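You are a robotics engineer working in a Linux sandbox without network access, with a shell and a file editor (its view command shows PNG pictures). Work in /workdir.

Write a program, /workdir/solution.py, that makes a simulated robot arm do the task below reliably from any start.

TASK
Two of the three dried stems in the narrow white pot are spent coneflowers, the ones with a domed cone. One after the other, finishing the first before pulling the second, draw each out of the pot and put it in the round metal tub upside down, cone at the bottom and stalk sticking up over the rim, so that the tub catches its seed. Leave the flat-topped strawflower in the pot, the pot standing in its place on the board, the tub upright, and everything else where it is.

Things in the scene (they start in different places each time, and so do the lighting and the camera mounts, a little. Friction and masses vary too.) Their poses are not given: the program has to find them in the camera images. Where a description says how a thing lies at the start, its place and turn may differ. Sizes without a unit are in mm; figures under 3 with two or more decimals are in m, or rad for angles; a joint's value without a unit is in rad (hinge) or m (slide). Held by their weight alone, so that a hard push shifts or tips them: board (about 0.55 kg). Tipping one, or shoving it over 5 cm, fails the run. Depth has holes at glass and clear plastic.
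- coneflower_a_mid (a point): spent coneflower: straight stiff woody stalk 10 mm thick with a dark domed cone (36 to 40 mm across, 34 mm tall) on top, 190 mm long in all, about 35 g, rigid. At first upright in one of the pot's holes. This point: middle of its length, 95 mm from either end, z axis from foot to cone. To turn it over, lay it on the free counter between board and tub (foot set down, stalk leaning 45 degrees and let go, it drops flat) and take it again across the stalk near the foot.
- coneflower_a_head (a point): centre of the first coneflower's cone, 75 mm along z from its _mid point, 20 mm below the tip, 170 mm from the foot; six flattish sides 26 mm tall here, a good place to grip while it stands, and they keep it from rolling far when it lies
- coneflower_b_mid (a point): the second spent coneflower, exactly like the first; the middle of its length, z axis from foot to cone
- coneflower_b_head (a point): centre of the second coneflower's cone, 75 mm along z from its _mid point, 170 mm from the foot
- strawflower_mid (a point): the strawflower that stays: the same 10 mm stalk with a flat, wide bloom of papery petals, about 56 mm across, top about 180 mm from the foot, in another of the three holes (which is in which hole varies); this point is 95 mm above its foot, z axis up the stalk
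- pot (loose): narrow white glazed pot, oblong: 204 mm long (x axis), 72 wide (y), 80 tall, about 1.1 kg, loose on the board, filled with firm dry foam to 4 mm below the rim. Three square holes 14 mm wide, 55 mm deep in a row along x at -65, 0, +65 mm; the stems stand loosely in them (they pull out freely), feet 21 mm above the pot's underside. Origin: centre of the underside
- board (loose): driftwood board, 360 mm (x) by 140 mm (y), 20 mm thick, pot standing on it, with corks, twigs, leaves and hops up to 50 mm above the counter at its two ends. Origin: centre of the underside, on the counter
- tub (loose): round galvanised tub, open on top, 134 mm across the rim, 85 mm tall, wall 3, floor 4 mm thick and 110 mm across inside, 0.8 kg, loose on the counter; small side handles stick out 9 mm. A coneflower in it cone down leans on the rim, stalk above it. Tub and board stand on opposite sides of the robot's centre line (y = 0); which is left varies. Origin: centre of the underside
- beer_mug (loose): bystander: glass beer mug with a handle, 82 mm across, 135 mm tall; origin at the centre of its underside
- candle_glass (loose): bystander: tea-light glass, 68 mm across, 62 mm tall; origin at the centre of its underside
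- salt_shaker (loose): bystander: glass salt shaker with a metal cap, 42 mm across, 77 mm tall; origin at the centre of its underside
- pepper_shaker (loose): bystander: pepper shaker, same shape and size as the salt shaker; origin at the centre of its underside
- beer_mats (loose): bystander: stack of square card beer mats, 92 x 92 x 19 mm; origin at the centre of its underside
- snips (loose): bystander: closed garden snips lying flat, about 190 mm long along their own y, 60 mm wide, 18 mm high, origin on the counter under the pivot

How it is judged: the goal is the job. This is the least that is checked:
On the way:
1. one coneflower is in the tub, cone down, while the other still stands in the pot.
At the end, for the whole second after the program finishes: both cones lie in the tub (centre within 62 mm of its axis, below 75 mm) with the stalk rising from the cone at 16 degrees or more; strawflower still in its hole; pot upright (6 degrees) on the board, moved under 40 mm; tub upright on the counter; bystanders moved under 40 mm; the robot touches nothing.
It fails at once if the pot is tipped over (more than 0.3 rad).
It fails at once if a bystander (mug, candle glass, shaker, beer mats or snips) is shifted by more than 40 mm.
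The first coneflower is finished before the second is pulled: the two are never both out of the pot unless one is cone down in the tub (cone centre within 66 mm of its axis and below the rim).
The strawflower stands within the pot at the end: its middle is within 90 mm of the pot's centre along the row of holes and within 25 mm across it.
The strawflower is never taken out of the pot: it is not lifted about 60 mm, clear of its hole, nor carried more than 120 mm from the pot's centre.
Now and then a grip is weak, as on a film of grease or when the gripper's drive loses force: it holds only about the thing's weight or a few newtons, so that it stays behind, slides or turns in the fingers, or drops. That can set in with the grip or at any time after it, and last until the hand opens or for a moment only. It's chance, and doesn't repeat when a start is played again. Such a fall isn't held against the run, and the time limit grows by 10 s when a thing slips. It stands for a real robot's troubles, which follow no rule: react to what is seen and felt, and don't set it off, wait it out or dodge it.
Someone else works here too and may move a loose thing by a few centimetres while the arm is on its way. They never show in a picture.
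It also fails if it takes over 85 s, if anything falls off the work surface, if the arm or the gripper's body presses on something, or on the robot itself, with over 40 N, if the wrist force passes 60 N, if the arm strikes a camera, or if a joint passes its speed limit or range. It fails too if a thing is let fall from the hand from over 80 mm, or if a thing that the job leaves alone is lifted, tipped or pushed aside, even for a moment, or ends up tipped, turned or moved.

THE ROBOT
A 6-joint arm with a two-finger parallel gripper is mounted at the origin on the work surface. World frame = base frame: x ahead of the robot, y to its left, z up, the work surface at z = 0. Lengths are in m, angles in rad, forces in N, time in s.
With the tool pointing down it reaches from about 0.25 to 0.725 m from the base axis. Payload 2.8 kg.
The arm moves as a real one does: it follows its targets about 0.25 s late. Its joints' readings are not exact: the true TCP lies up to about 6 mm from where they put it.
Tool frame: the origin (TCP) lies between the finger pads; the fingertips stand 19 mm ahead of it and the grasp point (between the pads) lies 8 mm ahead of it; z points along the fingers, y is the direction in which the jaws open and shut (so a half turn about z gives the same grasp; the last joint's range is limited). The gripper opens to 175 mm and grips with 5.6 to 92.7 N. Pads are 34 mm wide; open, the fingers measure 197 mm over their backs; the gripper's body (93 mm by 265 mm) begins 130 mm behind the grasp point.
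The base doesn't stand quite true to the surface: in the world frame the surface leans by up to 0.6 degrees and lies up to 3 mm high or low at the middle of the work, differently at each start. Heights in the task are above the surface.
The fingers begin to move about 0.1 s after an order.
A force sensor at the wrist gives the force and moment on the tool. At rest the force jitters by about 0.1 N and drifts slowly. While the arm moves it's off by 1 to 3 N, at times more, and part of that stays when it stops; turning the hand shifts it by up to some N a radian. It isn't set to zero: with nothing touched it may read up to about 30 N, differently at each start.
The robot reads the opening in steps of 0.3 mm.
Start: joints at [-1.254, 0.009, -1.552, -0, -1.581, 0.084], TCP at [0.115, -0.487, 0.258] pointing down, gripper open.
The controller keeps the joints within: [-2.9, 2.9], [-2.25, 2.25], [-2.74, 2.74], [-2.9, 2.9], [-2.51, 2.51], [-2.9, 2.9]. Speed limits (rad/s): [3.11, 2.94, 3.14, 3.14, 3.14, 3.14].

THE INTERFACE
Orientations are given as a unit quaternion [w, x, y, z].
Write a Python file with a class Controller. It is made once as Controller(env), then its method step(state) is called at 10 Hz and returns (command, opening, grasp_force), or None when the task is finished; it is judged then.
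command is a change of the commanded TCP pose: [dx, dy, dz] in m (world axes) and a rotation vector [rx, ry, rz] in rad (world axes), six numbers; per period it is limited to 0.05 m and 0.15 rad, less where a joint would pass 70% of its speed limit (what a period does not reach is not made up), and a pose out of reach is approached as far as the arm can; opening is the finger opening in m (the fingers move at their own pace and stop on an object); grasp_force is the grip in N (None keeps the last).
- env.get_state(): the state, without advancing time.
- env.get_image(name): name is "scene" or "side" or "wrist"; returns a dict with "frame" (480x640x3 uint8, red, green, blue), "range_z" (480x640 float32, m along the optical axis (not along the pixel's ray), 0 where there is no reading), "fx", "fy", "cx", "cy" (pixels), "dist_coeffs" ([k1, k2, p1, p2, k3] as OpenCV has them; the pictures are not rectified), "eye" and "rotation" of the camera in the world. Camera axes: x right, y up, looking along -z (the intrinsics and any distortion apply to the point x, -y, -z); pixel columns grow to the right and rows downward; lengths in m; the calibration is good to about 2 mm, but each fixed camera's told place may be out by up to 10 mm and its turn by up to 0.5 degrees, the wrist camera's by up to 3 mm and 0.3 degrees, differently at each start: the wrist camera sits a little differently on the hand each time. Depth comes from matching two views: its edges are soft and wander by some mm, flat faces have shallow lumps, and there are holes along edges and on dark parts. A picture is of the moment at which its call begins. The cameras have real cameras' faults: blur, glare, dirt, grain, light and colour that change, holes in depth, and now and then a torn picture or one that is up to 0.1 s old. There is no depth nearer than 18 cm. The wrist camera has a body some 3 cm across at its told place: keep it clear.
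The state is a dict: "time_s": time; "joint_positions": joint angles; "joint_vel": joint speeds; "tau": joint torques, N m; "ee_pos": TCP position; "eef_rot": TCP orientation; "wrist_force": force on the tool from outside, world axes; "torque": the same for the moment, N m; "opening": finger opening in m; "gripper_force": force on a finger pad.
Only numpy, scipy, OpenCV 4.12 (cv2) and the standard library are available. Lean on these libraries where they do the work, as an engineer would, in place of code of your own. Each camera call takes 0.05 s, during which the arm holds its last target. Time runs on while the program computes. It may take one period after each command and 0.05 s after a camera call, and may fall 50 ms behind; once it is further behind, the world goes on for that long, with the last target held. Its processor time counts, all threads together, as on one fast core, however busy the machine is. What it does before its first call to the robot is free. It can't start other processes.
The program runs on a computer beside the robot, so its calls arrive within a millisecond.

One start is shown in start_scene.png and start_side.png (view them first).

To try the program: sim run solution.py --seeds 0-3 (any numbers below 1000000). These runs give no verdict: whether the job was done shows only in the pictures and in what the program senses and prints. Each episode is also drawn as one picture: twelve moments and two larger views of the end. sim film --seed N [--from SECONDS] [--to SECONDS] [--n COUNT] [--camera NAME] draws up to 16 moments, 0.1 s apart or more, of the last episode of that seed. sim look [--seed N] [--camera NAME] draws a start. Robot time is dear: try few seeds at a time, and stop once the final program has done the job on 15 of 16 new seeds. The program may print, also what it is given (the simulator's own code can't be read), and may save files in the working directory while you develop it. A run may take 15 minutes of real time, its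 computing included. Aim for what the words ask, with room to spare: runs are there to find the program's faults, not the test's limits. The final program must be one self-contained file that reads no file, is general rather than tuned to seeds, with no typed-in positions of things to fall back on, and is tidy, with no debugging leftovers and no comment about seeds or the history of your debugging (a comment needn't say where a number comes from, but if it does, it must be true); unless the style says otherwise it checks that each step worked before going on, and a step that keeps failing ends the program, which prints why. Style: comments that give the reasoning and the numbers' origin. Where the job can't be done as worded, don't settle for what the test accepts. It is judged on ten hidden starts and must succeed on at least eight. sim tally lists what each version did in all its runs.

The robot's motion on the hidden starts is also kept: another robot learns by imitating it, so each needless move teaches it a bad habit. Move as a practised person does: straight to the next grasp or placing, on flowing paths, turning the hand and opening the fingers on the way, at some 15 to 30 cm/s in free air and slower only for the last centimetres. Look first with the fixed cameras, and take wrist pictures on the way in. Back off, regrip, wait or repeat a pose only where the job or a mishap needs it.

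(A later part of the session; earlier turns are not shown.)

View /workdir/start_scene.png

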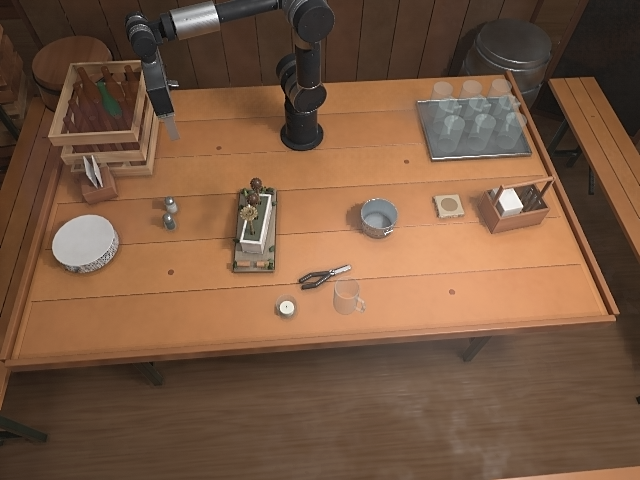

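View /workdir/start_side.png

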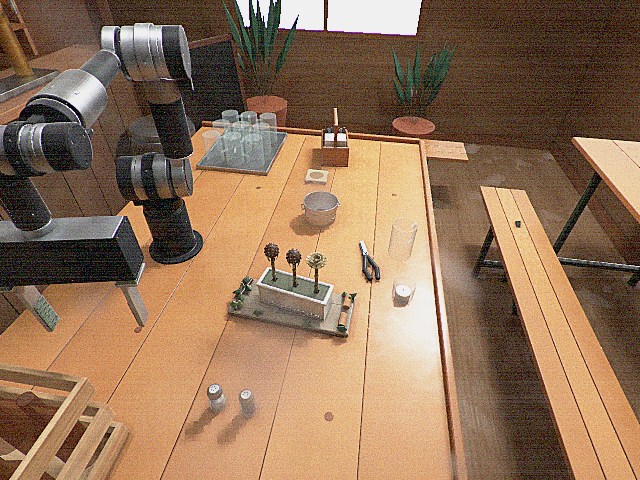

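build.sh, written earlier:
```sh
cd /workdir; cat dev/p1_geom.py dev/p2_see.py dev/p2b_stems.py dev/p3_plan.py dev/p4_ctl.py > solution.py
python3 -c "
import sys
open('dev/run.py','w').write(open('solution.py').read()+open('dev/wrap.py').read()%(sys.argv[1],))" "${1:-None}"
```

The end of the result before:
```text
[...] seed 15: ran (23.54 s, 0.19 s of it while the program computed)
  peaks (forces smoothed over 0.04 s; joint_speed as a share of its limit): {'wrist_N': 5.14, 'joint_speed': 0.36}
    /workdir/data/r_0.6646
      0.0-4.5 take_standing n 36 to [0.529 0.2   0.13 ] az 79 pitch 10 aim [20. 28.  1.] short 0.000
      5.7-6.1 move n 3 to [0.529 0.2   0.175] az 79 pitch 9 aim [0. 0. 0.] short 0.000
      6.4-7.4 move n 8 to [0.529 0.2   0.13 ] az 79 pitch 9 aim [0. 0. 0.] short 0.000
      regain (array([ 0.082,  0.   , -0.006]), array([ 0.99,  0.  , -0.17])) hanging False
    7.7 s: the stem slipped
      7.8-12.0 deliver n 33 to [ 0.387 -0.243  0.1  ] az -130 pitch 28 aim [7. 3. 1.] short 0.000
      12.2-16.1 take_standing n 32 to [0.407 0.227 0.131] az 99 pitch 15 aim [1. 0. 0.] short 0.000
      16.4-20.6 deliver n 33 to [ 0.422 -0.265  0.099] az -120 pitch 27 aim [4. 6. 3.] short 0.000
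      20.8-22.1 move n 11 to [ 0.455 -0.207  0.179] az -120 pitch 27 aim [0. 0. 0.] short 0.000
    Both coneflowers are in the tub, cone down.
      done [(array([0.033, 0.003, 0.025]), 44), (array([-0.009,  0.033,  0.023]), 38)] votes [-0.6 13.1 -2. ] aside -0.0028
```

```bash
cd /workdir; bash dev/build.sh; wc -l solution.py; awk 'length>100{print FILENAME":"FNR": "length}' dev/p[1-4]_[gspc]*.py dev/p2b*.py; cat dev/p4_ctl.py
```

```bash
cd /workdir; cat dev/p3_plan.py
```

```text
1559 solution.py
dev/p2_see.py:188: 101
dev/p3_plan.py:246: 102
dev/p4_ctl.py:188: 105
dev/p4_ctl.py:264: 101
dev/p4_ctl.py:266: 108
dev/p4_ctl.py:283: 103
dev/p4_ctl.py:294: 113
dev/p4_ctl.py:297: 101
dev/p4_ctl.py:303: 116
dev/p4_ctl.py:376: 102
dev/p4_ctl.py:382: 104
dev/p4_ctl.py:384: 108
dev/p4_ctl.py:444: 108
dev/p4_ctl.py:522: 101
dev/p4_ctl.py:525: 106
dev/p4_ctl.py:559: 111
dev/p4_ctl.py:563: 109
dev/p2b_stems.py:191: 117

# -------------------------------------------------------------- the job

SLIPPED = "the stem slipped"


class Sight(NamedTuple):
    """A wrist picture, without the fingers, in the world and the tool frame."""
    points: np.ndarray
    shade: np.ndarray
    eye: np.ndarray
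    tool_points: np.ndarray
    tool_eye: np.ndarray
    pos: np.ndarray  # of the tool
    rot: np.ndarray


class Fixes:
    """Median of the last three sightings, so one stale picture moves nothing."""

    def __init__(self, prior):
        self.seen = [prior, prior]
        self.time = -np.inf

    def add(self, value, time):
        self.seen = self.seen[-2:] + [value]
        median = np.median(self.seen, 0)
        self.time = time if norm(value[:3] - median[:3]) < 0.004 else -np.inf
        return median

    def fresh(self, time):
        return time - self.time < 0.8


class Controller:
    TRIES = 5  # for each kind of mishap
    TIME_LIMIT = 83.0  # s; the task allows 85, and judges the second after the end
    TOUCH = 8.0  # N; the force reading strays by some 3 N while the arm moves
    CLOSE_FROM = 0.006  # the hand covers this much more before the pads meet
    EMPTY = 0.005  # an opening below this means there is no stalk in the jaws

    def __init__(self, env):
        self.env = env
        self.fixed = [Camera(env, "side"), Camera(env, "scene")]
        self.wrist = Camera(env, "wrist", stride=2)
        self.finger_middles = []
        self.world = None
        self.hold = None  # the stem in the fingers, in the tool frame
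        self.hanging = False  # it has swung down there
        self.source = None  # (hole, stem, grasp) while it is being drawn out
        self.lost_at = None  # where a stem was last known, if it is missing
        self.loose = None  # (stem, surface) of one found lying about
        self.unconfirmed = False  # the last of world.done has yet to be seen
        self.leave = np.zeros(3)  # the straight way out of the present pose
        self.aim = np.zeros(6)  # shift and turn that correct the path's goal
        self.force = GRIP_FORCE
        self.job = self.run()

    def step(self, state):
        self.state = state
        if self.now() > self.TIME_LIMIT:
            print("Giving up: out of time")
            return None
        return next(self.job, None)

    def run(self):
        self.pos, self.rot = self.state["ee_pos"].copy(), matrix(self.state["eef_rot"])
        self.opening = self.state["opening"]
        self.wrist.look()
        self.mount = (self.wrist.eye - self.pos) @ self.rot, self.rot.T @ self.wrist.rot
        mishaps = Counter()
        while True:
            try:
                if self.world is None:
                    self.survey()
                elif self.hold is not None:
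                    yield from self.deliver()
                    del mishaps[SLIPPED]
                elif self.lost_at is not None:
                    yield from self.search()
                elif self.loose is not None:
                    yield from self.take_loose()
                elif self.world.cones():
                    yield from self.take_standing()
                else:
                    yield from self.withdraw()
                    print("Both coneflowers are in the tub, cone down.")
                    return
            except Mishap as mishap:
                why = str(mishap)
                mishaps[why] += 1
                print(f"{self.now():.1f} s: {why}")
                if mishaps[why] >= self.TRIES:
                    print(f"Giving up after {self.TRIES} tries: {why}")
                    return
                yield self.command()

    # ---- moving

    def now(self):
        return self.state["time_s"]

    def pose(self):
        return Pose(self.pos, self.rot, inverse_kinematics(self.pos, self.rot)[0])

    def command(self, pos=None, rot=None):
        """Move the commanded pose, within what one period allows."""
        move = np.zeros(6)
        if pos is not None:
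            move = np.r_[pos - self.pos, Rotation.from_matrix(rot @ self.rot.T).as_rotvec()]
            move /= max(1, norm(move[:3]) / 0.048, norm(move[3:]) / 0.145)
            self.pos, self.rot = self.pos + move[:3], turn(move[3:]) @ self.rot
        return move, self.opening, self.force

    def wait(self, periods, until=lambda: False):
        for _ in range(periods):
            if until():
                return
            yield self.command()

    def follow(self, path, watch=None, ready=None, opening=None, within=0.004):
        """Run along a path, bending it towards self.aim as watch updates that.

        The fingers go to opening once they are out of the last place. The way
        in begins only when ready() agrees, and ends when the lagging arm is
        within the given distance of the goal. Along it a touch stops the
        hand; the distance that was then left to go is returned.
        """
        self.aim, offset = np.zeros(6), np.zeros(6)
        step, waited, baseline = 0, 0, self.state["wrist_force"]
        last = len(path.pos) - 1
        for tick in itertools.count():
            if watch and tick and (tick % 2 == 0 or waited):
                watch(step)
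            if opening and step >= path.left + 3 * (path.left > 1):
                self.opening = opening
            share = ease(1.4 * (step - path.left) / max(path.gate - path.left, 1), 0.3)
            error = share * self.aim - offset
            offset = offset + error * min(0.6, 0.012 / max(norm(error[:3]), 1e-9))
            if ready and step == path.gate + 1 and not (ready() and norm(error[:3]) < 0.012):
                step, waited = step - 1, waited + 1
                if waited > 12:
                    raise Mishap("the goal was not seen on the way in")
            else:
                waited = 0
            if step <= path.gate + 1:
                baseline = self.state["wrist_force"]
            elif norm(self.state["wrist_force"] - baseline) > self.TOUCH:
                back = unit(path.pos[path.gate] - path.pos[last])
                yield self.command(self.state["ee_pos"] + 0.002 * back, self.rot)
                return norm(path.pos[last] + offset[:3] - self.pos)
            if step > last + 5 or step > last and norm(self.state["ee_pos"] - self.pos) < within:
                return 0.0
            at = min(step, last)
            yield self.command(path.pos[at] + offset[:3], turn(offset[3:]) @ path.rot[at])
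            step += 1

    def plan(self, options):
        option, path = first_route(self.world, self.pose(), self.leave, options)
        if path is not None:
            self.leave = np.zeros(3)
        return option, path

    def check_goal(self, goal, arrive, tip, skip=None):
        """When things have moved, the way in may no longer be clear."""
        pos = goal.pos + self.aim[:3] - np.linspace(0, 1, 5)[:, None] * arrive
        rot = np.tile(turn(self.aim[3:]) @ goal.rot, (5, 1, 1))
        if np.isinf(self.world.cost(pos, rot, tip, skip, -0.004)[1]).any():
            raise Mishap("things have moved and the way in is blocked")

    # ---- seeing

    def survey(self):
        """Lay out the world from the fixed cameras; the nearer one comes first."""
        clouds = [camera.look_levelled() for camera in self.fixed]
        pots = [find_pot(points) for points, _ in clouds]
        pot = next((p for p in pots if p is not None), None)
        tub = next((t for t in (find_tub(points) for points, _ in clouds) if t is not None), None)
        if pot is None or tub is None:
            raise Mishap("the fixed cameras do not show both pot and tub")
        centre, row = pot
        offsets = HOLE_PITCH * np.outer([-1, 0, 1], row)
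        votes = [strawflower_votes(*cloud, own[0] + offsets)
                 for cloud, own in zip(clouds, pots) if own is not None]
        self.votes = sum((v for v in votes if v is not None), np.zeros(3))
        if self.votes.max() < 0.5:
            raise Mishap("the strawflower cannot be told from the coneflowers")
        standing = {hole: Stem(centre + offset + HEAD_Z * UP, UP) for hole, offset in enumerate(offsets)}
        # From afar the thin rim reads too low, so the tub starts on z = 0.
        world = World(centre, row, standing, int(self.votes.argmax()), tub * [1, 1, 0])

        def modelled(points):
            hand = (abs((points - self.pos) @ self.rot)[:, :2] < [0.08, 0.17]).all(1)
            return (((world.pot_distance(points) < 0.045) | (points[:, 2] > POT_TOP))
                    & (world.pot_distance(points * [1, 1, 0]) < 0.045) & (points[:, 2] > 0.055)
                    | (norm(points[:, :2] - tub[:2]) < 0.11)
                    | hand & (points[:, 2] > self.pos[2] - 0.06))

        world.clutter = Clutter(self.fixed, [points for points, _ in clouds], modelled)
        self.world, self.at_start = world, [copy.copy(camera) for camera in self.fixed]
        for camera in self.at_start:  # so that a wandering edge does not count as a change
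            camera.depth = cv2.erode(camera.depth, np.ones((3, 3), np.uint8))

    def look(self):
        """A wrist picture. The fingers in it show how the camera is off sideways."""
        points, shade = self.wrist.look()
        # A picture may be a little old, so the hand's pose is taken from it.
        rot = self.wrist.rot @ self.mount[1].T
        pos, opening = self.wrist.eye - rot @ self.mount[0], self.state["opening"]
        local = (points - pos) @ rot
        if 0.03 < opening < 0.06 and abs(opening - self.opening) < 0.001:
            middle = finger_middle(local, opening)
            self.finger_middles += [] if middle is None else [middle]
        aside = np.median(self.finger_middles or [0.0])
        local[:, 1] -= aside
        self.wrist.eye = self.wrist.eye - aside * rot[:, 1]
        finger = ((abs(local[:, 0]) < 0.024) & (local[:, 2] < 0.027)
                  & (abs(abs(local[:, 1]) - opening / 2 - 0.0055) < 0.012))
        keep = ~finger & (norm(local) < 0.8)
        local = local[keep]
        return Sight(local @ rot.T + pos, shade[keep], self.wrist.eye,
                     local, (self.wrist.eye - pos) @ rot, pos, rot)

    def see_hold(self, sight):
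        """The stem in the fingers as the picture shows it, or None.

        If it is not where it was, it has slid or swung in the plane between
        the pads, and its cone or else its foot is sought in that plane.
        """
        points, eye = sight.tool_points, sight.tool_eye
        stem = held_by_cone(points, eye, fit_cone(points, *self.hold), self.hold.head)
        if stem is not None:
            return stem
        near = (abs(points[:, 1]) < CONE_R + 0.005) & (norm(points) < STEM_LEN + 0.03)
        near[near] = self.world.distance(sight.points[near]) > 0.006
        for head in find_cones(self.wrist, sight.points[near], 4):
            stem = stem or held_by_cone(points, eye, (head - sight.pos) @ sight.rot, self.hold.head)
        return stem or held_by_foot(points[near], eye)

    def see_in_tub(self, sight, count, whole):
        """Whether count stems show in the tub; if so, note how they lie."""
        world = self.world
        tub = find_tub(sight.points, world.tub)
        if tub is not None and norm(tub - world.tub) < 0.07:
            world.tub = tub
        stems = find_in_tub(sight.points, sight.eye, world.tub, whole)
        if len(stems) >= count:
            world.done = stems[:count]
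        return len(stems) >= count

    def confirm(self, last_chance):
        """Check on the way out that the stem just let go has stayed in the tub."""
        self.unconfirmed = not self.see_in_tub(self.look(), len(self.world.done), whole=False)
        if self.unconfirmed and last_chance:
            self.world.done.pop()
            self.unconfirmed, self.lost_at = False, self.world.tub
            raise Mishap("the stem that was let go is not seen in the tub")

    # ---- steps

    def take_standing(self):
        world = self.world
        grasps = sorted(((cost, hole, pose) for hole in world.cones()
                         for cost, pose in pot_grasps(world, self.pose(), hole)), key=lambda g: g[0])
        tip = finger_balls(OPEN_TAKE)
        option, path = self.plan([(pose, REACH_IN * pose.rot[:, 2], tip, hole) for _, hole, pose in grasps])
        if path is None:
            raise Mishap("there is no clear way to a coneflower")
        hole = option[3]
        planned = world.standing[hole]
        fixes = Fixes(np.r_[planned.at(GRIP_BELOW_HEAD), planned.axis])

        def watch(step):
            if self.unconfirmed:
                if step > path.left + 1:
                    self.confirm(last_chance=step > path.left + 12)
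                return
            if not path.gate - 12 <= step < len(path.pos) - 2:
                return
            sight = self.look()
            found = find_standing(sight.points, sight.eye, world) or {}
            if len(found) == 3:
                votes = strawflower_votes(sight.points, sight.shade, [found[h].head for h in range(3)])
                self.votes += 0 if votes is None else votes
                if self.votes.argmax() != world.straw:
                    world.straw = int(self.votes.argmax())
                    raise Mishap("from close by, another stem is the strawflower")
            if hole not in found:
                return
            seen = found[hole]
            fix = fixes.add(np.r_[seen.at(GRIP_BELOW_HEAD), seen.axis], self.now())
            axis = unit(fix[3:])
            if fixes.time == self.now():
                shift = np.mean([found[h].at(STEM_LEN - HOLE_DEPTH) - world.standing[h].at(STEM_LEN - HOLE_DEPTH)
                                 for h in found if h != world.straw], 0)
                world.pot = world.pot + shift
                world.standing = {h: found.get(h, s.moved(shift)) for h, s in world.standing.items()}
            self.aim = np.r_[fix[:3] - planned.at(GRIP_BELOW_HEAD), np.cross(planned.axis, axis)]
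            if norm(self.aim[:3]) > 0.015:
                self.check_goal(*option)

        try:
            short = yield from self.follow(path, watch, lambda: fixes.fresh(self.now()), OPEN_TAKE, self.CLOSE_FROM)
            if short:
                raise Mishap("the hand touched something on its way to the stalk")
            stem = world.standing[hole]
            yield from self.grip(stem)
        except Mishap:
            self.back_away()
            raise
        del world.standing[hole]
        self.source = hole, stem, self.pose()
        self.leave = PULL * stem.axis

    def back_away(self):
        """Have the next move draw the fingers back if they are among things."""
        tip = place_balls(finger_balls(self.opening), self.pos[None], self.rot[None])
        close = min(self.world.distance(tip).min(), tip[..., 2].min() - 0.02) < 0.03
        self.leave = -0.06 * self.rot[:, 2] * close

    def grip(self, stem):
        """Close on a stalk and check that the fingers feel it firmly."""
        wide = self.opening
        for _ in range(2):
            self.opening, self.force = 0.0, GRIP_FORCE
            yield from self.wait(7, lambda: self.state["gripper_force"] > 0.6 * GRIP_FORCE)
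            on_stalk = self.EMPTY < self.state["opening"] < 0.016
            if on_stalk and self.state["gripper_force"] > 0.5 * GRIP_FORCE:
                self.hold = between_pads(stem.to_tool(self.pos, self.rot))
                self.hanging = False
                return
            yield from self.open_to(OPEN_RELEASE if on_stalk else wide)
            if not on_stalk:
                break
        yield from self.open_to(wide)
        raise Mishap("the fingers did not get a firm hold of the stalk")

    def open_to(self, opening):
        self.opening, self.force = opening, GRIP_FORCE
        yield from self.wait(8, lambda: self.state["opening"] > opening - 0.003)

    def deliver(self):
        """Carry the held stem to the tub, turning it over, and let it go."""
        world = self.world
        planned, tub, done = self.hold, world.tub, world.done
        pos, rot, q, cost = placings(world, planned, hanging=self.hanging)
        tip = np.vstack([finger_balls(2 * STALK_R), stem_balls(planned)])
        option, path = self.plan([(pose, -DESCENT * UP, tip) for _, pose
                                  in ranked(pos, rot, q, cost + travel(self.pose().q, q))])
        if path is None:
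            yield from self.set_down()
            raise Mishap("the stem cannot be put in the tub as it is held")
        goal = option[0]
        fixes = Fixes(tub)
        play = 0.025 if self.hanging else 0.01  # how far the cone may stray in the hand
        unseen = 0
        arrived = None

        def watch(step):
            nonlocal unseen, arrived
            if self.state["opening"] < self.EMPTY:
                raise Mishap(SLIPPED)
            if step > path.gate + 4:
                return  # the tub's wall now hides the cone, and is too near for depth
            sight = self.look()
            if step <= path.gate + 1:
                stem = self.see_hold(sight)
                unseen = unseen + 1 if stem is None else 0
                if unseen > 1 or stem is not None and norm(stem.head - planned.head) > play:
                    raise Mishap(SLIPPED)
                self.hold = stem or self.hold
            if step >= path.gate - 12:
                seen = find_tub(sight.points, world.tub)
                if step > path.gate:
                    arrived = arrived or self.now()
                if seen is None and arrived and not fixes.fresh(self.now()) and step == path.gate + 1:
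                    seen = self.tub_from_afar()
                if seen is not None:
                    world.tub = fixes.add(seen, self.now())
                if world.done and fixes.time == self.now() and step <= path.gate + 1:
                    others = sight.points[self.hold.distance(sight.tool_points) > 0.02]
                    world.done = find_in_tub(others, sight.eye, world.tub, whole=True)[:1] or world.done
            self.aim[:3] = world.tub - tub - goal.rot @ (self.hold.head - planned.head)
            shifted = any(norm(now.at(0.12) - then.at(0.12)) > 0.012 for now, then in zip(world.done, done))
            if shifted or norm(self.aim[:3]) > 0.015:
                self.check_goal(goal, -DESCENT * UP, placing_balls(self.hold))

        def ready():
            # A tub hidden by the hand is taken to be where it was last seen.
            return fixes.fresh(self.now()) or (arrived and self.now() - arrived > 1.0)

        try:
            short = yield from self.follow(path, watch, ready)
            if short > 0.02:
                raise Mishap("the stem touched something on its way into the tub")
        except Mishap:
            yield from self.regain()
            raise
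        yield from self.open_to(OPEN_RELEASE)
        world.done.append(self.hold.to_world(self.pos, self.rot).moved(-world.tub))
        self.hold, self.source, self.unconfirmed = None, None, True
        self.leave = way_out(self.rot)

    def tub_from_afar(self):
        for camera in self.fixed:
            tub = find_tub(camera.look_levelled()[0], self.world.tub * [1, 1, 0])
            if tub is not None and norm((tub - self.world.tub)[:2]) > 0.015:  # beyond their error
                return np.r_[tub[:2], self.world.tub[2]]
        return None

    def regain(self):
        """The carry has been cut short: find out how the stem is held now.

        It may be swinging, so only two pictures in a row that agree count.
        """
        yield from self.wait(2)
        stem, still = None, False
        for _ in range(8):
            yield self.command()
            if self.state["opening"] < self.EMPTY:
                self.hold, self.lost_at, self.leave = None, self.pos, 0.02 * UP
                return
            last, stem = stem, self.see_hold(self.look())
            still = last is not None and stem is not None and norm(stem.head - last.head) < 0.004
            if still:
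                break
        self.leave = 0.03 * UP
        if not still:
            yield from self.set_down()
            return
        self.hold, placed = stem, stem.to_world(self.pos, self.rot)
        self.hanging = placed.axis[2] < -0.93
        if self.hanging:
            self.force = LIGHT_GRIP
        if self.source is not None:
            _, seat, grasp = self.source
            foot = placed.at(STEM_LEN) - seat.at(STEM_LEN)
            if norm(foot[:2]) < 0.015 and foot[2] < HOLE_DEPTH:
                yield from self.regrip(seat, grasp, (placed.head - seat.head) @ seat.axis)

    def regrip(self, seat, grasp, risen):
        """The foot is still in its hole: stand the stem back and take it anew."""
        lifted = (self.pos - grasp.pos) @ seat.axis
        yield from self.follow(straight(self.pose(), grasp.pos + max(lifted - risen + 0.004, 0) * seat.axis,
                                        grasp.rot))
        yield from self.open_to(OPEN_RELEASE + 0.006)
        self.hold = None
        self.world.standing[self.source[0]] = seat
        yield from self.follow(straight(self.pose(), grasp.pos, grasp.rot))
        self.leave = -REACH_IN * self.rot[:, 2]
        yield from self.grip(seat)
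        del self.world.standing[self.source[0]]
        self.leave = PULL * seat.axis

    def set_down(self):
        """Lay a stem that is held awkwardly, or out of sight, on the free counter.

        The hand is tilted and the grip light, so the stem turns or slides in
        the pads whichever end lands first and cannot jam against the gripper's
        body. The pads open 70 mm up: room for the cone under them, and the most
        that it can fall.
        """
        world = self.world
        between = (world.pot + world.tub) / 2
        spot = between * min(1, 0.48 / norm(between))  # mid reach: easy to take again
        tip = finger_balls(2 * STALK_R)
        options = poses_above(world, self.pose(), spot, [0.075], tip, tilts=np.radians([-45, 45]))
        _, path = self.plan([(pose, -0.12 * UP, tip) for _, pose in options])
        if path is None:
            raise Mishap("there is no clear way to set the stem down")
        self.force = LIGHT_GRIP
        yield from self.follow(path)
        yield from self.open_to(OPEN_TAKE)
        self.hold, self.lost_at, self.leave = None, spot, 0.08 * unit(UP - self.rot[:, 2])

    def search(self):
        """Look down on whatever is new on the counter, then on likely places."""
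        world = self.world
        between = (world.pot + world.tub) / 2
        spots = self.new_things()[:2] + [self.lost_at, world.tub, world.pot, between]
        spots = [spot for i, spot in enumerate(spots)
                 if all(norm((spot - other)[:2]) > 0.06 for other in spots[:i])]
        tip = finger_balls(OPEN_LOOK)
        for spot in spots:
            spot = spot * min(1, 0.68 / norm(spot[:2]))  # further out is seen from there
            options = poses_above(world, self.pose(), spot, [0.26, 0.31], tip, ahead=0.07)
            _, path = self.plan([(pose, np.zeros(3), tip) for _, pose in options])
            if path is None:
                continue
            yield from self.follow(path, opening=OPEN_LOOK)
            for _ in range(2):
                if self.account_for_stem(self.look()):
                    self.lost_at = None
                    return
                yield self.command()
        raise Mishap("the missing stem was not found")

    def new_things(self):
        """Cone-high spots where the fixed cameras saw through at the start."""
        world, spots = self.world, []
        hand = np.vstack([BODY_BALLS, finger_balls(self.opening)])
        hand = spatial.cKDTree(place_balls(hand, self.pos[None], self.rot[None])[0])
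        for camera, before in zip(self.fixed, self.at_start):
            points = camera.look_levelled()[0]
            points = points[in_reach(points) & (points[:, 2] > 0.018) & (points[:, 2] < 0.07)]
            points = points[norm((points - self.lost_at)[:, :2]) < 0.55]
            points = points[before.gap_behind(points) > 0.015]
            points = points[(norm((points - world.tub)[:, :2]) > TUB_R_TOP + 0.015)
                            & (world.pot_distance(points) > 0.012) & (hand.query(points)[0] > 0.05)]
            # A cone covers some 50 to 150 pixels of either picture.
            spots += [(abs(np.log(len(group) / 90)), points[group].mean(0))
                      for group in clusters(points, 0.008) if len(group) > 12]
        return [spot for _, spot in sorted(spots, key=lambda s: s[0])]

    def account_for_stem(self, sight):
        """Whether the picture shows the missing stem: in the tub, pot or astray."""
        world = self.world
        if self.see_in_tub(sight, len(world.done) + 1, whole=True):
            self.source = None
            return True
        for stem in self.stray_stems(sight):
            if stem.axis[2] > 0.98 and world.pot_distance(stem.at(STEM_LEN)) < 0.005 and self.source:
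                world.standing[self.source[0]] = stem
            else:
                rest = (stem.distance(sight.points) > 0.0035) & (norm(sight.points - stem.at(0.09)) < 0.2)
                rest &= norm(sight.points - stem.at(0.03)) > 0.017  # withered petals
                self.loose = stem, Surface(sight.points[rest])
            self.source = None
            return True
        return False

    def stray_stems(self, sight):
        """Stems in the picture other than those standing or done."""
        world = self.world
        points = sight.points[in_reach(sight.points) & (sight.points[:, 2] < 0.25)]
        heads = [stem.head for stem in world.standing.values()]
        return [stem for stem in find_loose(self.wrist, points)
                if all(norm(stem.head - head) > 0.03 for head in heads)
                and not (norm((stem.head - world.tub)[:2]) < TUB_R_LOW and stem.axis[2] < -0.28)]

    def take_loose(self):
        (planned, surface), self.loose = self.loose, None
        self.lost_at = planned.at(0.08)
        for opening in OPEN_LOOSE:
            grasps = loose_grasps(self.world, self.pose(), planned, surface, opening)
            option, path = self.plan([(pose, REACH_IN * pose.rot[:, 2], finger_balls(opening))
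                                      for _, pose in grasps])
            if path is not None:
                break
        else:
            raise Mishap("there is no clear way to the fallen stem")
        below = (planned.head - option[0].pos - option[0].rot @ GRASP_POINT) @ planned.axis
        fixes, stem = Fixes(np.r_[planned.at(below), planned.axis]), planned

        def watch(step):
            nonlocal stem
            if path.gate - 6 <= step <= path.gate + 5:
                sight = self.look()
                for seen in find_loose(self.wrist, sight.points[norm(sight.points - stem.at(0.06)) < 0.15], 3):
                    if norm(seen.head - stem.head) < 0.06 and seen.axis @ stem.axis > 0.9:
                        fix = fixes.add(np.r_[seen.at(below), seen.axis], self.now())
                        stem = Stem(fix[:3] + below * unit(fix[3:]), unit(fix[3:]))
                        self.aim = np.r_[fix[:3] - planned.at(below), UP * np.cross(planned.axis, stem.axis)]

        try:
            short = yield from self.follow(path, watch, opening=opening)
            if short > 0.01:
                raise Mishap("the hand touched something on its way to the fallen stem")
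            yield from self.grip(stem)
        except Mishap:
            self.back_away()
            raise
        self.lost_at, self.leave = None, 0.06 * UP

    def withdraw(self):
        """Draw back from the tub and make sure that both stems are in it."""
        if self.leave.any():
            path = straight(self.pose(), self.pos + 1.5 * self.leave, self.rot)
            self.leave = np.zeros(3)
            yield from self.follow(path)
        for tries_left in range(3, -1, -1):
            if self.unconfirmed:
                self.confirm(last_chance=not tries_left)
                yield self.command()
```

```text

# ---------------------------------------------------------------- planning

class Pose(NamedTuple):
    pos: np.ndarray
    rot: np.ndarray
    q: np.ndarray


class Path(NamedTuple):
    """Poses one period apart."""
    pos: np.ndarray
    rot: np.ndarray
    left: int  # step at which the straight way out ends
    gate: int  # step at which the straight way in begins


class World:
    """What is known of the scene, and the room it leaves the robot."""

    def __init__(self, pot, row, standing, straw, tub):
        self.pot, self.row = pot, row
        self.standing = standing  # hole -> Stem
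        self.straw = straw  # the strawflower's hole
        self.tub = tub
        self.done = []  # stems in the tub, relative to it
        self.clutter = None

    def cones(self):
        return [hole for hole in self.standing if hole != self.straw]

    def pot_distance(self, points):
        frame = triad(self.row, np.cross(UP, self.row)).astype(points.dtype)
        d = (points - self.pot.astype(points.dtype)) @ frame
        over = np.maximum(abs(d) - np.r_[POT_HALF, POT_TOP].astype(points.dtype), 0)
        return norm(over)

    def distance(self, points, skip=None):
        """Distance to the pot, the tub and the stems but the one in hole skip."""
        d = np.minimum(self.pot_distance(points), tub_wall_distance(points, self.tub) - 0.002)
        for hole, stem in self.standing.items():
            if hole != skip:
                radius = BLOOM_R + 0.004 if hole == self.straw else CONE_R
                d = np.minimum(d, stem.distance(points, radius))
        for stem in self.done:
            d = np.minimum(d, stem.moved(self.tub).distance(points))
        return d

    def cost(self, pos, rot, tip, skip=None, margin=0.0, clutter=None):
        """Joints and a cost for each pose: infinite if it is unusable.

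        tip is the balls of the fingers and their load, which may come within
        margin of things. The rest of the robot keeps 12 mm off at the least,
        and more where it can, since things may be nudged while it moves.
        """
        q, room = inverse_kinematics(pos, rot)
        cost = np.full(len(pos), np.inf)
        ok = np.flatnonzero(room > 0.06)
        points = place_balls(tip, pos[ok], rot[ok])
        near = np.minimum(self.distance(points, skip), (clutter or self.clutter).distance(points))
        small = (near - tip[:, 3]).min(1) - np.broadcast_to(margin, len(pos))[ok]
        ok, small = ok[small > 0], small[small > 0]
        arm, radii = arm_balls(q[ok])
        body = place_balls(BODY_BALLS, pos[ok], rot[ok])
        points = np.concatenate([body, arm], 1)
        # The coarse map of the clutter gets 10 mm more than the known shapes.
        near = np.minimum.reduce([self.distance(points), points[..., 2],
                                  self.clutter.distance(points) - 0.01])
        big = (near - np.r_[BODY_BALLS[:, 3], radii]).min(1)
        column = norm(body[..., :2]) - BODY_BALLS[:, 3] - 0.12  # the robot's own base
        big = np.minimum(big, column.min(1)) - 0.012

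        def short_of(value, wanted):
            return np.maximum(1 - value / wanted, 0) ** 2

        cost[ok] = np.where(big > 0, 3 * short_of(big, 0.04) + 3 * short_of(small, 0.009)
                            + 1.5 * short_of(room[ok], 0.35), np.inf)
        return q, cost


def travel(q_from, q_to):
    """Cost of a move; the heavy joints count most."""
    return norm((q_to - q_from) * [1.0, 1.0, 0.8, 0.5, 0.5, 0.4])


DESCENT = 0.09  # straight down into the tub, from just above the rim


def way_out(rot):
    """Back and up from a stem just let go, so that it slides out of the pads."""
    return 0.07 * unit(0.6 * UP - rot[..., 2])


def placing_balls(hold):
    load = stem_balls(hold)
    load[0, 3] -= 0.004  # the cone may brush the wall or the other cone
    return np.vstack([finger_balls(OPEN_RELEASE), load])


def placings(world, hold, quick=False, hanging=False):
    """Tool poses that put the held stem in the tub: pos, rot, q and cost.

    The cone goes just above the floor, on the side nearest the hand, and the
    stalk towards the far rim. The first keeps to one side to leave room for
    the second. The steeper the stalk, the further it has to tip onto the rim,
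    where it rests at about 37 degrees. A stem that has swung down in a weak
    grip is left hanging, as it would only swing back, and kept nearer the middle.
    """
    if hanging:
        aside, slopes = [-0.015, 0.0, 0.015], [86]
    elif world.done:
        aside, slopes = [-0.027, -0.02, -0.008, 0.008, 0.02, 0.027], [42, 48, 54, 60]
    else:
        aside, slopes = [-0.018, 0.018], [40, 45, 52]
    azimuth, aside, slope, roll = combinations(
        np.radians(np.arange(0, 360, 20 if quick else 10)), aside,
        np.radians(slopes),
        [0.0] if quick or hanging else np.radians([-15, 0, 15]))
    out = heading(azimuth)
    side = np.cross(UP, out)
    # 31 mm from the axis leaves the cone some 7 mm from the wall. Tilted, its
    # edge reaches 23 mm below its centre, which leaves a drop of 3 mm.
    radius = 0.02 if hanging else 0.031
    head = (-np.sqrt(radius ** 2 - aside ** 2)[:, None] * out + aside[:, None] * side
            + (TUB_FLOOR + 0.026) * UP + world.tub)

    def rising(angle):
        return np.cos(angle)[:, None] * out + np.sin(angle)[:, None] * UP

    axis = -rising(slope)
    jaws = np.cos(roll)[:, None] * side + np.sin(roll)[:, None] * np.cross(axis, side)
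    in_tool = triad(hold.axis, np.array([0.0, 1.0, 0.0])).T
    rot, other = triad(axis, jaws) @ in_tool, triad(axis, -jaws) @ in_tool
    rot = np.where((rot[:, 2, 2] < other[:, 2, 2])[:, None, None], rot, other)
    pos = head - rot @ hold.head
    tip = placing_balls(hold)
    q, cost = world.cost(pos, rot, tip, margin=0.001)
    cost += 2.0 * (slope - np.radians(40)) + abs(roll)
    # A stalk that comes down across the first one would be propped up by it.
    fall = np.stack([rising(np.radians(32) + (slope - np.radians(32)) * share)
                     for share in (0, 0.33, 0.67)])
    fall = head + fall * np.arange(0.03, 0.13, 0.01)[:, None, None, None]
    for stem in world.done:
        cost += 1.2 * (stem.moved(world.tub).distance(fall).min((0, 1)) < STALK_R + 0.002)
    ok = np.flatnonzero(np.isfinite(cost))
    if not quick:
        cost[ok] += 0.3 * world.cost(pos[ok] + 1.5 * way_out(rot[ok]), rot[ok],
                                     finger_balls(OPEN_RELEASE))[1]
        for height in DESCENT * np.array([0.25, 0.5, 0.75, 1]):
            ok = np.flatnonzero(np.isfinite(cost))
            cost[ok] += 0.2 * world.cost(pos[ok] + height * UP, rot[ok], tip)[1]
    return pos[ok], rot[ok], q[ok], cost[ok]


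def ranked(pos, rot, q, cost):
    """(cost, Pose) of the usable poses, best first."""
    return [(cost[i], Pose(pos[i], rot[i], q[i]))
            for i in np.argsort(cost) if np.isfinite(cost[i])]


def grasp_pose(stem, jaws, lean, below_head):
    """Tool poses across the stalk, the cone on the wrist camera's side.

    lean tips the fingers from square to the stalk towards its foot.
    """
    rot = triad(np.broadcast_to(stem.axis, np.shape(jaws)), jaws) @ about(1, -lean)
    return stem.at(below_head) - rot @ GRASP_POINT, rot


def between_pads(stem):
    """A stem in the tool frame, once the closing pads have lined it up."""
    return Stem(stem.head * [1, 0, 1], unit(stem.axis * [1, 0, 1]))


def rank_grasps(world, start, stem, pos, rot, q, cost, kind):
    """Grasps in order of merit, counting the best placing that each allows.

    Grasps of one kind hold the stem alike, so they share their placings.
    """
    total = cost + travel(start.q, q)
    for k in np.unique(kind[np.isfinite(total)]):
        same = np.flatnonzero((kind == k) & np.isfinite(total))
        hold = between_pads(stem.to_tool(pos[same[0]], rot[same[0]]))
        _, _, q_to, to_cost = placings(world, hold, quick=True)
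        total[same] += (to_cost + travel(q[same, None], q_to)).min(1, initial=np.inf)
    return ranked(pos, rot, q, total)


GRIP_BELOW_HEAD = 0.083  # the fingers' lower corner then clears the pot by 8 mm
REACH_IN = 0.08
PULL = HOLE_DEPTH + 0.02


def pot_grasps(world, start, hole):
    """Ways to take a standing stem from either side of the row.

    The turn from upright to leaning in the tub is about 130 degrees, which
    leaves 50 to share between the hand's downward pitch here and at the tub.
    """
    stem = world.standing[hole]
    side, swing, lean = combinations([0, np.pi], np.radians([-30, -20, -10, 0, 10, 20, 30]),
                                     np.radians([10, 15, 20, 25]))
    jaws = heading(np.arctan2(world.row[1], world.row[0]) + side + swing)
    pos, rot = grasp_pose(stem, jaws, lean, GRIP_BELOW_HEAD)
    tip = finger_balls(OPEN_TAKE)
    q, cost = world.cost(pos, rot, tip, hole)
    cost += 0.3 * world.cost(pos - REACH_IN * rot[..., 2], rot, tip, hole)[1]
    cost += 0.3 * world.cost(pos + PULL * stem.axis, rot, finger_balls(2 * STALK_R), hole)[1]
    return rank_grasps(world, start, stem, pos, rot, q, cost + abs(swing), lean)


class Surface:
    """Distance to the points of a close picture."""

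    def __init__(self, points):
        self.tree = spatial.cKDTree(points)

    def distance(self, points):
        return self.tree.query(points, distance_upper_bound=0.03)[0].clip(max=0.03)


def loose_grasps(world, start, stem, surface, opening):
    """Ways to take a fallen stem, from above and clear of what it lies on.

    The jaws may be a little askew: they line the stalk up as they close, and
    that bridges the gap in the last joint's range. The fingers stop up to
    4 mm short, since a lying stalk is no higher than their tips are long.
    """
    most = min(np.degrees(np.arctan((opening - 0.018) / 0.034)), 24)  # still passing the stalk
    roll, lean, skew, below, short = combinations(
        np.radians(np.arange(-180, 180, 12)), np.radians([-20, 0, 15, 30]),
        np.radians([0] if most < 10 else [0, -most / 2, most / 2, -most, most]),
        [0.065, GRIP_BELOW_HEAD, 0.105, 0.125], [0.001, 0.004])
    level = unit(np.cross(UP, stem.axis) + [1e-6, 0, 0])
    jaws = np.cos(roll)[:, None] * level + np.sin(roll)[:, None] * np.cross(stem.axis, level)
    rot = grasp_pose(stem, jaws, lean, below)[1] @ about(2, skew)
    # A leaning finger reaches further with one corner of its 34 mm wide tip.
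    short = short + 0.008 * abs(np.sin(lean))
    pos = stem.at(below) - rot @ GRASP_POINT - short[:, None] * rot[..., 2]
    down = rot[:, 2, 2] < -0.25
    pos, rot, lean, skew, below, short = (a[down] for a in (pos, rot, lean, skew, below, short))
    tip = finger_balls(opening)
    q, cost = world.cost(pos, rot, tip, clutter=surface)
    ok = np.isfinite(cost)
    for back in (0.3 * REACH_IN, REACH_IN):
        cost[ok] += 0.3 * world.cost(pos[ok] - back * rot[ok, :, 2], rot[ok], tip, clutter=surface)[1]
    cost += 2 * abs(skew) + 2 * abs(rot[:, 2, 1]) + 8 * abs(below - GRIP_BELOW_HEAD) + 200 * short
    return rank_grasps(world, start, stem, pos, rot, q, cost, lean + 100 * below)


def poses_above(world, start, spot, heights, tip, ahead=0.0, tilts=(0.0,)):
    """Poses over a spot, which lies the distance ahead on the camera's side."""
    azimuth, height, tilt = combinations(np.radians(np.arange(0, 360, 20)), heights, tilts)
    out = heading(azimuth)
    pos = spot * [1, 1, 0] - ahead * out + height[:, None] * UP
    rot = triad(out, np.cross(out, UP)) @ about(1, tilt)
    q, cost = world.cost(pos, rot, tip, margin=0.02)
    return ranked(pos, rot, q, cost + travel(start.q, q) + 5 * height)


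def ease(x, ramp):
    """0 to 1 at an even rate, but for ramps of the given share at both ends."""
    x = np.clip(x, 0, 1)
    return (x - ramp / 2 + (np.maximum(ramp - x, 0) ** 2
                            - np.maximum(x - 1 + ramp, 0) ** 2) / (2 * ramp)) / (1 - ramp)


def route(world, start, leave, goal, arrive, tip, skip=None):
    """A flowing path: straight out by leave, a curve, straight in by arrive.

    Along the curve the hand turns either the shortest way or as it would if
    the joints moved evenly, which goes round the gaps in their ranges. Of a
    family of arches, and of earlier and later turns, the plainest are tried
    first and the cheapest that is clear is taken (None if none is).
    """
    a, b = start.pos + leave, goal.pos - arrive
    bend = min(norm(b - a) / 3, 0.06)
    across = unit(np.cross(UP, b - a))
    shortest = Rotation.from_matrix(goal.rot @ start.rot.T).as_rotvec()

    def curve(count, rise, sway, window, by_joints):
        u = np.linspace(0, 1, count)[:, None]
        pos = ((1 - u) ** 3 * a + 3 * u * (1 - u) ** 2 * (a + bend * unit(leave))
               + 3 * u ** 2 * (1 - u) * (b - bend * unit(arrive)) + u ** 3 * b
               + np.sin(np.pi * u) ** 2 * (rise * UP + sway * across))
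        share = ease((u - window[0]) / np.ptp(window), 0.3)
        if by_joints:
            return pos, tool_rotation(start.q + share * (goal.q - start.q))
        return pos, turn(share * shortest) @ start.rot

    def rate(shapes, count=25):
        pos, rot = (np.concatenate(part) for part in zip(*(curve(count, *s) for s in shapes)))
        # Away from its two ends the path keeps the fingers 25 mm off things.
        margin = np.minimum(0.25 * np.minimum(norm(pos - a), norm(pos - b)), 0.025)
        q, cost = world.cost(pos, rot, tip, skip, margin)
        cost[(place_balls(tip, pos, rot)[..., 2] - tip[:, 3]).min(1) < margin] = np.inf
        pos, q, cost = pos.reshape(-1, count, 3), q.reshape(-1, count, 6), cost.reshape(-1, count)
        cost[abs(np.diff(q, axis=1)).max((1, 2)) > 0.6] = np.inf
        return (cost[:, 1:-1].max(1) + 5 * norm(np.diff(pos, axis=1)).sum(1)
                + 0.7 * travel(q[:, :-1], q[:, 1:]).sum(1))

    shapes = sorted(itertools.product([0, 0.04, 0.09, 0.16], [0, 0.07, -0.07, 0.15, -0.15],
                                      [(0, 1), (0, 0.75), (0.25, 1)], [False, True]),
                    key=lambda s: np.hypot(s[0], 1.2 * s[1]) + 0.045 * (s[2] != (0, 1)))
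    for batch in (shapes[:18], shapes[18:54], shapes[54:]):
        cost = rate(batch) + [0.15 * (s[2] != (0, 1)) for s in batch]
        if np.isfinite(cost.min()):
            pos, rot = curve(81, *batch[cost.argmin()])
            line = np.linspace(0, 1, 16)[:, None]
            pos = np.vstack([start.pos + line[:-1] * leave, pos, b + line[1:] * arrive])
            return timed(pos, np.concatenate([rot[[0] * 15], rot, rot[[-1] * 15]]), 15, 97)
    return None


def first_route(world, start, leave, options):
    """The first of (goal, arrive, tip, skip) that can be reached, and its path.

    Goals much like one that failed are passed over. If all fail, the hand may
    rise further before it sets off.
    """
    for extra in (0, 0.05, 0.12):
        failed = []
        for option in options:
            if len(failed) < 5 and all(travel(q, option[0].q) > 0.25 for q in failed):
                path = route(world, start, leave + extra * UP, *option)
                if path is not None:
                    return option, path
                failed.append(option[0].q)
    return None, None


def straight(start, pos, rot):
    share = np.linspace(0, 1, 16)
    turns = Slerp([0, 1], Rotation.from_matrix([start.rot, rot]))(share)
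    return timed(start.pos + share[:, None] * (pos - start.pos), turns.as_matrix(), 0, 0)


def timed(pos, rot, left, gate):
    """Pace a row of poses: brisk in free air, slow over the last centimetres."""
    turns = Rotation.from_matrix(rot)
    length = norm(np.diff(pos, axis=0))
    to_go = np.cumsum(length[::-1])[::-1]
    speed = np.minimum.reduce([np.full(len(length), 0.29), 0.05 + 2.0 * to_go,
                               0.10 + 2.0 * np.cumsum(length)])
    joints = abs(np.diff(inverse_kinematics(pos, rot)[0], axis=0)).max(1)
    # 1.38 rad/s for the hand and 1.7 for a joint stay inside what the
    # controller passes in a period, so no part of a command is lost.
    lapse = np.maximum.reduce([length / speed, (turns[1:] * turns[:-1].inv()).magnitude() / 1.38,
                               joints / 1.7]) + 1e-6
    clock = np.r_[0, np.cumsum(lapse)]
    steps = int(np.ceil(clock[-1] / PERIOD))
    # Averaging the clock over three periods softens the start and the stop.
    ticks = np.convolve(np.pad(np.linspace(0, clock[-1], steps + 1), 2, "edge"),
                        np.ones(3) / 3, "valid")[1:].clip(0, clock[-1])
    return Path(np.column_stack([np.interp(ticks, clock, c) for c in pos.T]),
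                Slerp(clock, turns)(ticks).as_matrix(),
                int(np.searchsorted(ticks, clock[left])), int(np.searchsorted(ticks, clock[gate])))
```

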